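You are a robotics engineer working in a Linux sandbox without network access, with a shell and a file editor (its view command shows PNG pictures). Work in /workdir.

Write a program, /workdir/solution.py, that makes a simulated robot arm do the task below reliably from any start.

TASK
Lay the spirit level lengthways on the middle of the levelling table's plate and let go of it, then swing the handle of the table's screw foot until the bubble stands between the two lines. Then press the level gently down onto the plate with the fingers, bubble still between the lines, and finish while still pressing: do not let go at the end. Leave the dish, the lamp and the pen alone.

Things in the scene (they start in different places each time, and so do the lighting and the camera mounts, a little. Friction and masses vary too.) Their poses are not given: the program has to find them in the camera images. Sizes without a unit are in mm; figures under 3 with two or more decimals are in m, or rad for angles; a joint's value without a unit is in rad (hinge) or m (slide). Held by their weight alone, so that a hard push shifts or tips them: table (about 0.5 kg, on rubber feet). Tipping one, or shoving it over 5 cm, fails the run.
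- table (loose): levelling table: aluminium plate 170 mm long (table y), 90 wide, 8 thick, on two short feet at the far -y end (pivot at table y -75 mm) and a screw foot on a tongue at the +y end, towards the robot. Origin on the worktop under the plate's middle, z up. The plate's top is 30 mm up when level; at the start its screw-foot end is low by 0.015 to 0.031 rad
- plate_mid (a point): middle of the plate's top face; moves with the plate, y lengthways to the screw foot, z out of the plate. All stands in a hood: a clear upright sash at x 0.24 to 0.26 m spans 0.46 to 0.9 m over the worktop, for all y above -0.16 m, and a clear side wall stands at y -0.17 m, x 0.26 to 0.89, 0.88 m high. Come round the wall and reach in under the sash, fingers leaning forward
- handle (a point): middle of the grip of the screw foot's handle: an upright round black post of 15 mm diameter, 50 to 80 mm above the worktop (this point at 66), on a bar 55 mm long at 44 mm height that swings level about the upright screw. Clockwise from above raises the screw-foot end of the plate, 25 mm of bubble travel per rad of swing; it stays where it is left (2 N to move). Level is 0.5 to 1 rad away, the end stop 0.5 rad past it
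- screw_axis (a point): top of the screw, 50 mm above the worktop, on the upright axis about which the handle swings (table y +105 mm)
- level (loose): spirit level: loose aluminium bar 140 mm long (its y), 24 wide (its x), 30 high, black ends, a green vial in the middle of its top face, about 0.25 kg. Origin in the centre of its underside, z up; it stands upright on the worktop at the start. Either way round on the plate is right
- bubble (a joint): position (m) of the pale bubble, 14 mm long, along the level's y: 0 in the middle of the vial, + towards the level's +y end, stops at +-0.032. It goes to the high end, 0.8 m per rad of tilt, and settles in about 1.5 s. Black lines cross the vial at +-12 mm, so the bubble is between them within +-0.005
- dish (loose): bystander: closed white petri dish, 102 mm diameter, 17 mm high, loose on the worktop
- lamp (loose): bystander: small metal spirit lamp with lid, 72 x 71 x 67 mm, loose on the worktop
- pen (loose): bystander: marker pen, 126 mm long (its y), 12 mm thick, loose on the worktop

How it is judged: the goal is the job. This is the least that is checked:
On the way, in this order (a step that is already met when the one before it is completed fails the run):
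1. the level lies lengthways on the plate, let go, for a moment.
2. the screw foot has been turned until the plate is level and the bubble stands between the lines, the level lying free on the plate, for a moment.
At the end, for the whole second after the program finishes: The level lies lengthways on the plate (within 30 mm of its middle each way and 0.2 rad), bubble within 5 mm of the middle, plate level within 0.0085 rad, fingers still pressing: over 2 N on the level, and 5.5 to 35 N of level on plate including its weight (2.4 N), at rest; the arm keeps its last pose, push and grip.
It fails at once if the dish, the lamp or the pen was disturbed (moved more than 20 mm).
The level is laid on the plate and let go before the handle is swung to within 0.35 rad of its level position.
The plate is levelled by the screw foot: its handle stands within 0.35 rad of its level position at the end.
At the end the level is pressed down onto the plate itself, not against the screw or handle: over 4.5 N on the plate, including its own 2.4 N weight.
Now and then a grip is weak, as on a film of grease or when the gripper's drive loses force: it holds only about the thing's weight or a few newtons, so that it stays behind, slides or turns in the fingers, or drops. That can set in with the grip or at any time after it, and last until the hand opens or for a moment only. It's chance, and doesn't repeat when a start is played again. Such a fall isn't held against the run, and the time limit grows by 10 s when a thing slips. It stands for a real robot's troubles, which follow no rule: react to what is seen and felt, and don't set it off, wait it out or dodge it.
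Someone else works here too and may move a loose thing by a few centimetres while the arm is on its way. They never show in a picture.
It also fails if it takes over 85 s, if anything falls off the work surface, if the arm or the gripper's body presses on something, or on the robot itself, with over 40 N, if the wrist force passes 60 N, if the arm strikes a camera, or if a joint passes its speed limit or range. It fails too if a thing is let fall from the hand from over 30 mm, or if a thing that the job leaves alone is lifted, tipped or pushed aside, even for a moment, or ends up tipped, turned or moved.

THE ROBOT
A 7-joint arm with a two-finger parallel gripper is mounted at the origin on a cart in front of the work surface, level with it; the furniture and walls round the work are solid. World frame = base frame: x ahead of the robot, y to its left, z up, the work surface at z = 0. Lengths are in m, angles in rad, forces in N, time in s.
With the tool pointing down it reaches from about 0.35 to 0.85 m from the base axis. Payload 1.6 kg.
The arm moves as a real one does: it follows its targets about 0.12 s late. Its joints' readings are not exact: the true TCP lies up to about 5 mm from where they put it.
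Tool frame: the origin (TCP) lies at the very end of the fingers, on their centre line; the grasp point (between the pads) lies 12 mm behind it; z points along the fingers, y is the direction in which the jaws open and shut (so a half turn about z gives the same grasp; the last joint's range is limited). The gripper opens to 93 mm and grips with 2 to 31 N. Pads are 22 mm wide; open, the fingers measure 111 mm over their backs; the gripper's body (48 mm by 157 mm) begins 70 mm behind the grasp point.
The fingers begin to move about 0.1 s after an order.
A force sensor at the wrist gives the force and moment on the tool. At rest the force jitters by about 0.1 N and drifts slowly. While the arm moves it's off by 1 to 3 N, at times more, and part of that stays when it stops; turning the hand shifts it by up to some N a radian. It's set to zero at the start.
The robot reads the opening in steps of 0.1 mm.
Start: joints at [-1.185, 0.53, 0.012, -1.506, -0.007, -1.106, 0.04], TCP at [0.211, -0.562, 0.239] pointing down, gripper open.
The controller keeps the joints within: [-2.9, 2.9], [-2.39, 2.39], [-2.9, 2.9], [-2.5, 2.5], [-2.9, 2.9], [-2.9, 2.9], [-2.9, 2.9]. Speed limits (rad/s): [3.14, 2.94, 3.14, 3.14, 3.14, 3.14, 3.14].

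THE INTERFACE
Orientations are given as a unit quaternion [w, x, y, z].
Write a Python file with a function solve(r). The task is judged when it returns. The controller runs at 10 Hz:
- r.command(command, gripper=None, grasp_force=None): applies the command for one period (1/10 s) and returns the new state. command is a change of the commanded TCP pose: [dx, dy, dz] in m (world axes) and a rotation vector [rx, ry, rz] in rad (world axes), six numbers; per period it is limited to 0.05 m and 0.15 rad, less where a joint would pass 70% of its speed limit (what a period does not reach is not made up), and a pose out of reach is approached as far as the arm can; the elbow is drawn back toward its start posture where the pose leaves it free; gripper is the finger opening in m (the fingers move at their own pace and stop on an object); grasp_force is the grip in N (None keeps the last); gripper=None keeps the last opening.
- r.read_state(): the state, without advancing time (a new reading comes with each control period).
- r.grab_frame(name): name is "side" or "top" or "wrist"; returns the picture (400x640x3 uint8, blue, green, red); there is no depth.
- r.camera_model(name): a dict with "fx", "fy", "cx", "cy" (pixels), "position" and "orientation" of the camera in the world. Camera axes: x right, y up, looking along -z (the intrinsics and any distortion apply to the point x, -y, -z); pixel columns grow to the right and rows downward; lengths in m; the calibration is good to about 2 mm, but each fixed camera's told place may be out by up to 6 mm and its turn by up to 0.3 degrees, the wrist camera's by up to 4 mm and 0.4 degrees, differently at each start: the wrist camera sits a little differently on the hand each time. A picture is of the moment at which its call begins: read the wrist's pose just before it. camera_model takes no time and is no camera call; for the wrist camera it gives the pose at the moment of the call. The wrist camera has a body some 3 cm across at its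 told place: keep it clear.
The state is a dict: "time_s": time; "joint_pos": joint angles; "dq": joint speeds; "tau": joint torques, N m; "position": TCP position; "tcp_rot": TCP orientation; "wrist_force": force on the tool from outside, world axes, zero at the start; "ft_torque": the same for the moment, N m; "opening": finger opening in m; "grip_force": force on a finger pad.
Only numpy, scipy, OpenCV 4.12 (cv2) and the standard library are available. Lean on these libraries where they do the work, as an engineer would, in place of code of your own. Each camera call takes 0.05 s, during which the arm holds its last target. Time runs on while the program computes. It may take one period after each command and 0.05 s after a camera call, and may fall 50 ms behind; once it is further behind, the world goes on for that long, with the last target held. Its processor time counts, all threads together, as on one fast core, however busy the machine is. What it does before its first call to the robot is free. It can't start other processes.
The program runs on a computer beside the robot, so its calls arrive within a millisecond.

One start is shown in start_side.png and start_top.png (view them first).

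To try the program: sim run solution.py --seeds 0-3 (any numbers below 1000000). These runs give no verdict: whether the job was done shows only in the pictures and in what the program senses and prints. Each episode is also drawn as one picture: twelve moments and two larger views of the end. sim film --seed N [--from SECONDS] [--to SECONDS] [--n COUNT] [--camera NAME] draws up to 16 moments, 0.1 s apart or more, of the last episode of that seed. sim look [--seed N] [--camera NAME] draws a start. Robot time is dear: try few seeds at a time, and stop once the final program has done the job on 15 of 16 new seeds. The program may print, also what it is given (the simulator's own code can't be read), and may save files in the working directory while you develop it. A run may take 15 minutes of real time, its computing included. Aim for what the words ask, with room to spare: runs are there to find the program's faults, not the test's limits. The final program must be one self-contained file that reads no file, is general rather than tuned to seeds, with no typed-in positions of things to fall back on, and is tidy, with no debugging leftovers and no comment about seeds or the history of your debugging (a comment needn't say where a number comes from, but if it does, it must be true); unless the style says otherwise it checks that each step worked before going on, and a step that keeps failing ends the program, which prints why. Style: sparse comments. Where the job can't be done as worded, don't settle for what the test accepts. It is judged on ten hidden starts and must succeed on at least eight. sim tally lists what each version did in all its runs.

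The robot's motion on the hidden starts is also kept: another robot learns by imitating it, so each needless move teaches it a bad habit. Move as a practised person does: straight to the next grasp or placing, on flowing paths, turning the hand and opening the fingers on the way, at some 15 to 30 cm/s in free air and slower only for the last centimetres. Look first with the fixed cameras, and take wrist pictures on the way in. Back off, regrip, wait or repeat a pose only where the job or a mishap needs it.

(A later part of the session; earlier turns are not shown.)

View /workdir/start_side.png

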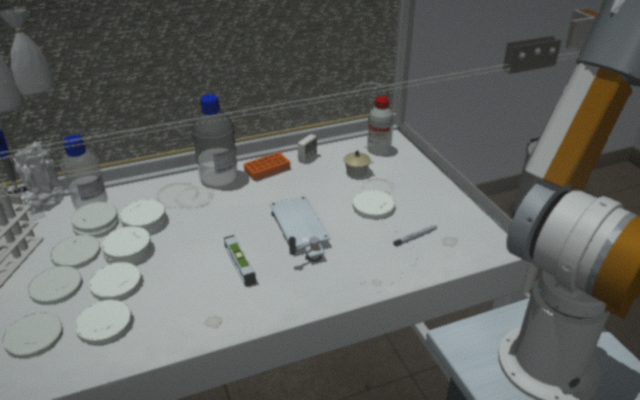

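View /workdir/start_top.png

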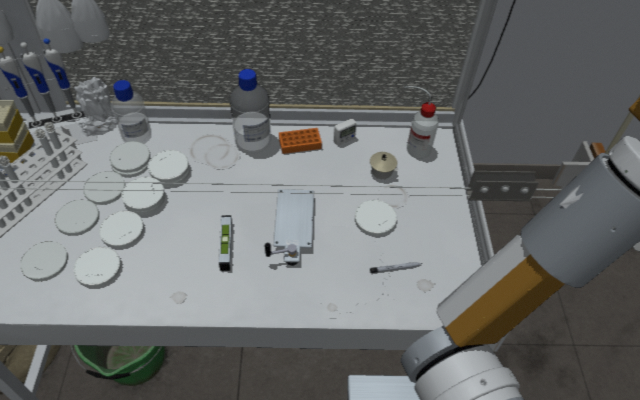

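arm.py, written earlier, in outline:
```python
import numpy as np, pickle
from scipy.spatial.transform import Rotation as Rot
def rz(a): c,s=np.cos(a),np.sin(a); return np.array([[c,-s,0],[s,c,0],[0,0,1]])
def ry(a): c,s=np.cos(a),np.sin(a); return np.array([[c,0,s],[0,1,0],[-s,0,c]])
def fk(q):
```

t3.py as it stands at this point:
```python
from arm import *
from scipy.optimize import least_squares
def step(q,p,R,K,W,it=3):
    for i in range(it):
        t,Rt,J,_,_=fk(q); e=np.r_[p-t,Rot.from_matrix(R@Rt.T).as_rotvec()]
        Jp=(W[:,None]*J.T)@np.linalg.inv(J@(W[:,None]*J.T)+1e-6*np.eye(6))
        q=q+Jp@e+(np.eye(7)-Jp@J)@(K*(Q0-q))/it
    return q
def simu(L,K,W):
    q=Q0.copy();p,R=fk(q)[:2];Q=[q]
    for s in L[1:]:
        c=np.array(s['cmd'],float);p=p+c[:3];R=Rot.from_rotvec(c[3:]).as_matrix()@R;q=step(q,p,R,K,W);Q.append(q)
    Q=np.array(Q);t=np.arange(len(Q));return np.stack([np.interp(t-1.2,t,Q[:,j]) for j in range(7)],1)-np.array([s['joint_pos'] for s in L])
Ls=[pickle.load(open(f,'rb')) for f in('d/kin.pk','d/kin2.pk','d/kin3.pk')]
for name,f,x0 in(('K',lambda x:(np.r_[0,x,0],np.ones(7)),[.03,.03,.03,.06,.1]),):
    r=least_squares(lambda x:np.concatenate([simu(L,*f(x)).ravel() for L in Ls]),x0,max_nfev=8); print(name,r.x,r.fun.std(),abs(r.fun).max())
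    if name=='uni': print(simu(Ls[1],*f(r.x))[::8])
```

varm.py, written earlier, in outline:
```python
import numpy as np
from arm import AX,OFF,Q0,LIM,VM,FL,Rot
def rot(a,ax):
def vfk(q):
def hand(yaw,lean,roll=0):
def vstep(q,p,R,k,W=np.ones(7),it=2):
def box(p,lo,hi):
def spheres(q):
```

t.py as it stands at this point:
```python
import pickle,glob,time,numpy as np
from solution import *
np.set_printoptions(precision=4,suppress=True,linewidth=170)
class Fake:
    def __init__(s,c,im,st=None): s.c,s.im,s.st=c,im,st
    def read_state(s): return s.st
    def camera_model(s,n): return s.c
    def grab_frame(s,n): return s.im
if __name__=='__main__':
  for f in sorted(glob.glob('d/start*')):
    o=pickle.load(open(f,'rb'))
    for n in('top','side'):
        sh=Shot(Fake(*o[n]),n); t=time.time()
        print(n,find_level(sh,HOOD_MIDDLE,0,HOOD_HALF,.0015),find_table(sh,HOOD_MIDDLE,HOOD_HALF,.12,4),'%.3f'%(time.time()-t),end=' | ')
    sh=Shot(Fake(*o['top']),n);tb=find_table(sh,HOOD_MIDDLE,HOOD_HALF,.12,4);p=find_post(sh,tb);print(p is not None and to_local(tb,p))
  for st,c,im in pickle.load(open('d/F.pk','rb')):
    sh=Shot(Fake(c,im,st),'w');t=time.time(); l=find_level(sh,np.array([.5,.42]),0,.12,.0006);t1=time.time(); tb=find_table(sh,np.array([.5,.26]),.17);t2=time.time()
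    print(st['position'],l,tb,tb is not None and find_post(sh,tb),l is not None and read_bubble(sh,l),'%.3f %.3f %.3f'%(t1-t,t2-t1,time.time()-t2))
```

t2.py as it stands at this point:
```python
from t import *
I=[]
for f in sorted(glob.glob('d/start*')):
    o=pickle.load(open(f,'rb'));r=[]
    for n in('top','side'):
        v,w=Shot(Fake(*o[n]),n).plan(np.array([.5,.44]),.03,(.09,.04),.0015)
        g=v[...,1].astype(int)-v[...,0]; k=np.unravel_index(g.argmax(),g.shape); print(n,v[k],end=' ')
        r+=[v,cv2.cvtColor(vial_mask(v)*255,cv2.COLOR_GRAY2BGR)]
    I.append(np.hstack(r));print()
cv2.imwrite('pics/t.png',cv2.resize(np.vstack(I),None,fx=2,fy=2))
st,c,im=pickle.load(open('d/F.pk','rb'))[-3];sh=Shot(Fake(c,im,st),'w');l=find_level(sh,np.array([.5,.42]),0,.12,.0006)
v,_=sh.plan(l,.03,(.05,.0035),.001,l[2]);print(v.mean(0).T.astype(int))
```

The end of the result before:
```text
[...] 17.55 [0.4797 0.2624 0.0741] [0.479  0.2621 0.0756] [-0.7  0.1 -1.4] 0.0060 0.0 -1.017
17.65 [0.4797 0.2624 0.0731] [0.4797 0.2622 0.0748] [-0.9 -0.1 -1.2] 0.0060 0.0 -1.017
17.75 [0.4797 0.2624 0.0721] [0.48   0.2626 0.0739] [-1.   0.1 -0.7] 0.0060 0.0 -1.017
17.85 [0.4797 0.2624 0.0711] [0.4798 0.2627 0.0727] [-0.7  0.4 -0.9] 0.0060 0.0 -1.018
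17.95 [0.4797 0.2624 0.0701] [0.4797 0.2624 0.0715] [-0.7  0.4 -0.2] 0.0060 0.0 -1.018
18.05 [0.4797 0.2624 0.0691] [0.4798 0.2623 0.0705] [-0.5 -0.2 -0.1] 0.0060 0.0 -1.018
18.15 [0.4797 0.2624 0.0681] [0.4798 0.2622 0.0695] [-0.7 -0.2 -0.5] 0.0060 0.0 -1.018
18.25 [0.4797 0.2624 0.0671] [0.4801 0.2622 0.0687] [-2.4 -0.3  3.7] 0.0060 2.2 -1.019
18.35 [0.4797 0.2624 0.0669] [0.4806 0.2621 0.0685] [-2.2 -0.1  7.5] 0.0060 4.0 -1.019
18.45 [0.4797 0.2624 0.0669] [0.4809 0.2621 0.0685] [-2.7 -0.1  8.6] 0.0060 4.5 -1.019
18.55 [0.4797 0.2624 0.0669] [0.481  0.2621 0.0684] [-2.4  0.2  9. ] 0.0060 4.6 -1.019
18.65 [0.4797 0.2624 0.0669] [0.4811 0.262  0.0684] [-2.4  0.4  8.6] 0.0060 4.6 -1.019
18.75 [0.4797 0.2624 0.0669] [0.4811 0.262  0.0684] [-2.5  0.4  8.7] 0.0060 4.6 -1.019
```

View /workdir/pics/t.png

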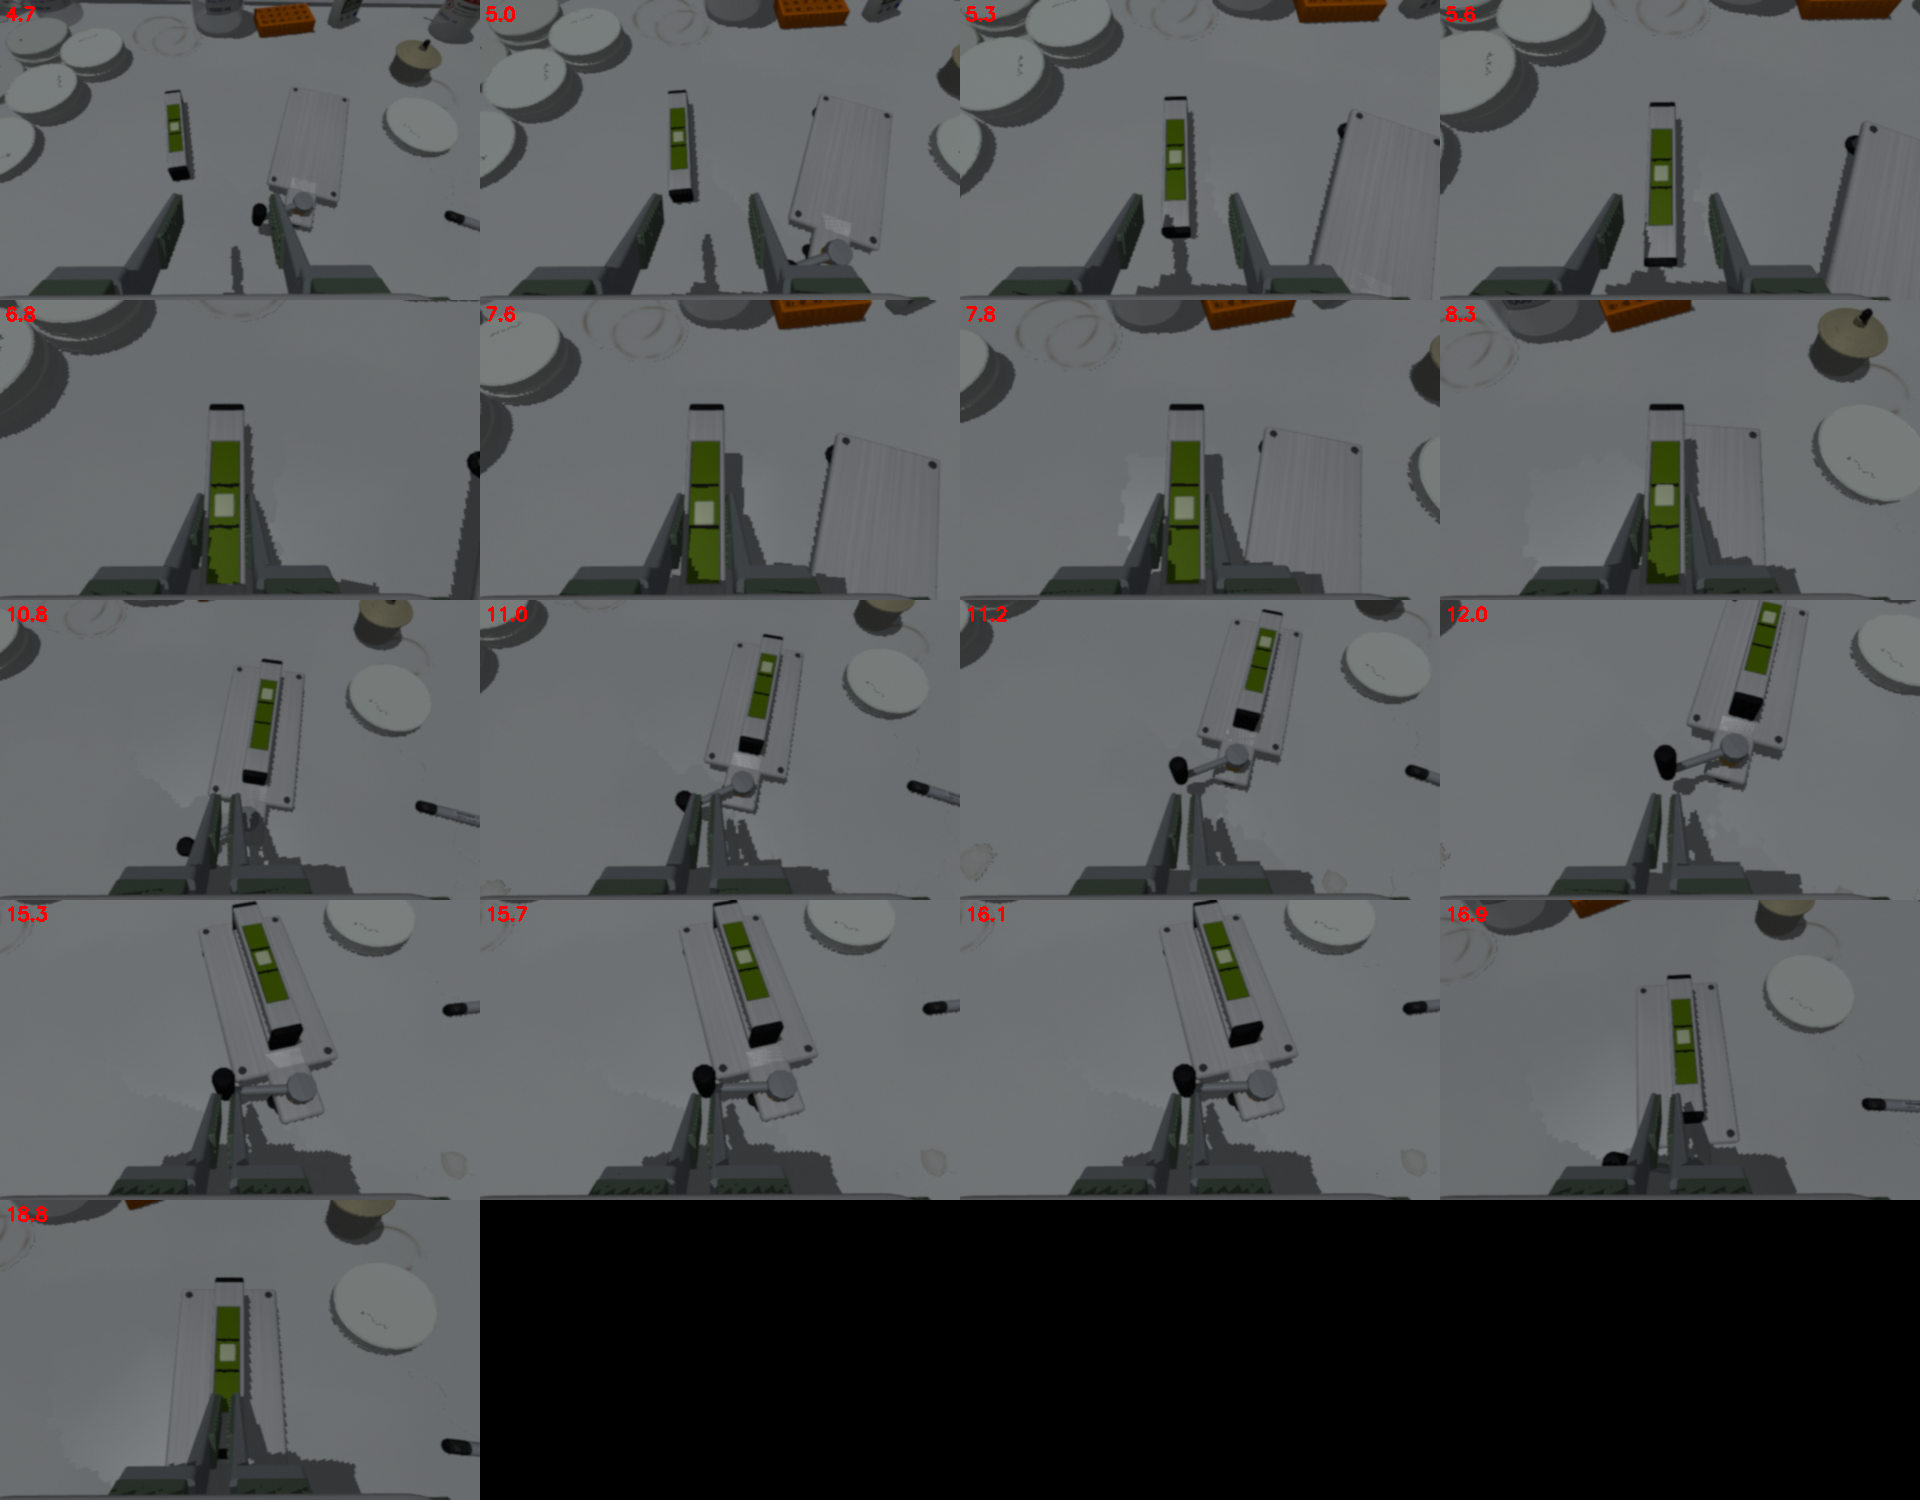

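```bash
cd /workdir; cat > t3.py <<'E'
from arm import *
import itertools
Ls=[pickle.load(open(f,'rb')) for f in('d/kin.pk','d/kin2.pk','d/kin3.pk')]+[pickle.load(open('d/run_27355851.pk','rb'))[0]]
N=[];D=[];Q=[];rest=[]
for L in Ls:
  for a,b in zip(L[:-3],L[3:]):
    q=(a['joint_pos']+b['joint_pos'])/2; n=np.linalg.svd(fk(q)[2])[2][-1]
    N.append(n);D.append((b['joint_pos']-a['joint_pos'])/3);Q.append(q)
N,D,Q=map(np.array,(N,D,Q)); y=(N*D).sum(1)
E=Q0-Q
def fit(name,A):
    x=np.linalg.lstsq(A,y,rcond=None)[0]; print(name,x,'%.5f of %.5f'%((A@x-y).std(),y.std()))
fit('K',N*E); fit('K+W',np.c_[N*E,(N*D)[:,[0,1,3,4,5,6]]]); fit('K+c',np.c_[N*E,N])
for c in(.2,.5,1,1.5): fit('clip%s'%c,N*np.clip(E,-c,c))
fit('norm',N*E/np.maximum(1,np.linalg.norm(E,axis=1))[:,None])
fit('sin',N*np.sin(E))
def man(q): J=fk(q)[2]; return np.sqrt(np.linalg.det(J@J.T))
g=np.array([(np.log(man(q+1e-4*n))-np.log(man(q)))/1e-4 for q,n in zip(Q,N)]); fit('man',np.c_[N*E,g])
dE=np.array([(fk(q+1e-4*n)[3][3]-fk(q)[3][3])/1e-4 for q,n in zip(Q,N)]); fit('elb',np.c_[N*E,dE])
fit('lim',np.c_[N*E,N*np.sign(Q)*np.maximum(abs(Q)-LIM+.6,0)])
E
python3 t3.py
```

```text
K [ 0.015  0.066  0.091  0.125  0.064  0.019 -0.001] 0.00420 of 0.01475
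K+W [-0.004  0.023  0.024  0.041  0.031  0.034 -0.001  0.482  0.295  0.219  0.419  0.719  0.43 ] 0.00287 of 0.01475
K+c [-0.016  0.08   0.067 -0.042  0.066 -0.026 -0.002  0.031  0.036 -0.006 -0.219  0.001 -0.094 -0.03 ] 0.00253 of 0.01475
clip0.2 [ 0.117  0.288  0.134 -0.029  0.158  0.083  0.028] 0.00589 of 0.01475
clip0.5 [0.039 0.189 0.124 0.03  0.08  0.076 0.002] 0.00486 of 0.01475
clip1 [ 0.017  0.113  0.084  0.097  0.059  0.087 -0.005] 0.00497 of 0.01475
clip1.5 [ 0.007  0.074  0.064  0.13   0.053  0.064 -0.006] 0.00532 of 0.01475
norm [ 0.044  0.113  0.125  0.123  0.127  0.081 -0.001] 0.00509 of 0.01475
sin [-0.006  0.082  0.038  0.131  0.055  0.085 -0.008] 0.00620 of 0.01475
man [ 0.017  0.062  0.088  0.124  0.067  0.023 -0.002 -0.004] 0.00416 of 0.01475
elb [0.011 0.047 0.074 0.065 0.061 0.026 0.007 0.019 0.054 0.042] 0.00381 of 0.01475
lim [ 0.005  0.057  0.072 -0.011  0.061  0.035  0.001  0.     0.035  0.    -0.418  0.     0.     0.   ] 0.00357 of 0.01475
```

```bash
cd /workdir; cat > mc.py <<'E'
from varm import *
rng=np.random.default_rng(0);n=5000;U=lambda a,b:rng.uniform(a,b,n)
lv=np.c_[U(.455,.535),U(.42,.46),U(0,.34)];tb=np.c_[U(.46,.54),U(.245,.295),U(-.28,.04)]
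for moved in(0,.03):
  a=U(0,7);l=lv+moved*np.c_[np.cos(a),np.sin(a),0*a]
  post=tb[:,:2]+(rot(tb[:,2],'z')[:,:2,:2]@[-.14,.044])
  for lean in(.5,.6,.7,.8):
    R=hand(l[:,2],lean+0*a);t=np.c_[l[:,:2]+.004*np.c_[np.cos(l[:,2]),np.sin(l[:,2])],0*a+.015]
    p=np.einsum('nji,nj->ni',R,np.c_[post,0*a+.078]-t); d=box(p,np.array([-.024,-.0785,-.2]),np.array([.024,.0785,-.082]))-.0075
    print(moved,lean,(d<0).mean(),(d<.008).mean())
E
python3 mc.py; cat > t2.py <<'E'
from t import *
o=pickle.load(open(sorted(glob.glob('d/start*'))[0],'rb'));I=[]
for f in sorted(glob.glob('d/start*')):
  o=pickle.load(open(f,'rb'))
  sh=Shot(Fake(*o['top']),'');tb=find_table(sh,HOOD_MIDDLE,HOOD_HALF,.12,4)
  view,_=sh.plan(to_world(tb,-.105),POST_Z,.1,.0005);value=view.max(2);black, usual = np.percentile(value[value > 0], (0.2, 60))
  view[value<black+.4*(usual-black)]=(255,0,0);view[value<black+.18*(usual-black)]=(0,0,255);I.append(view)
cv2.imwrite('pics/t.png',np.vstack([np.hstack(I[i:i+4]) for i in(0,4,8)]))
E
python3 t2.py
```

View /workdir/pics/t.png

```text
0 0.5 0.0034 0.0094
0 0.6 0.01 0.0228
0 0.7 0.0224 0.053
0 0.8 0.059 0.1154
0.03 0.5 0.011 0.0214
0.03 0.6 0.0208 0.04
0.03 0.7 0.0396 0.0682
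0.03 0.8 0.0686 0.1238
```

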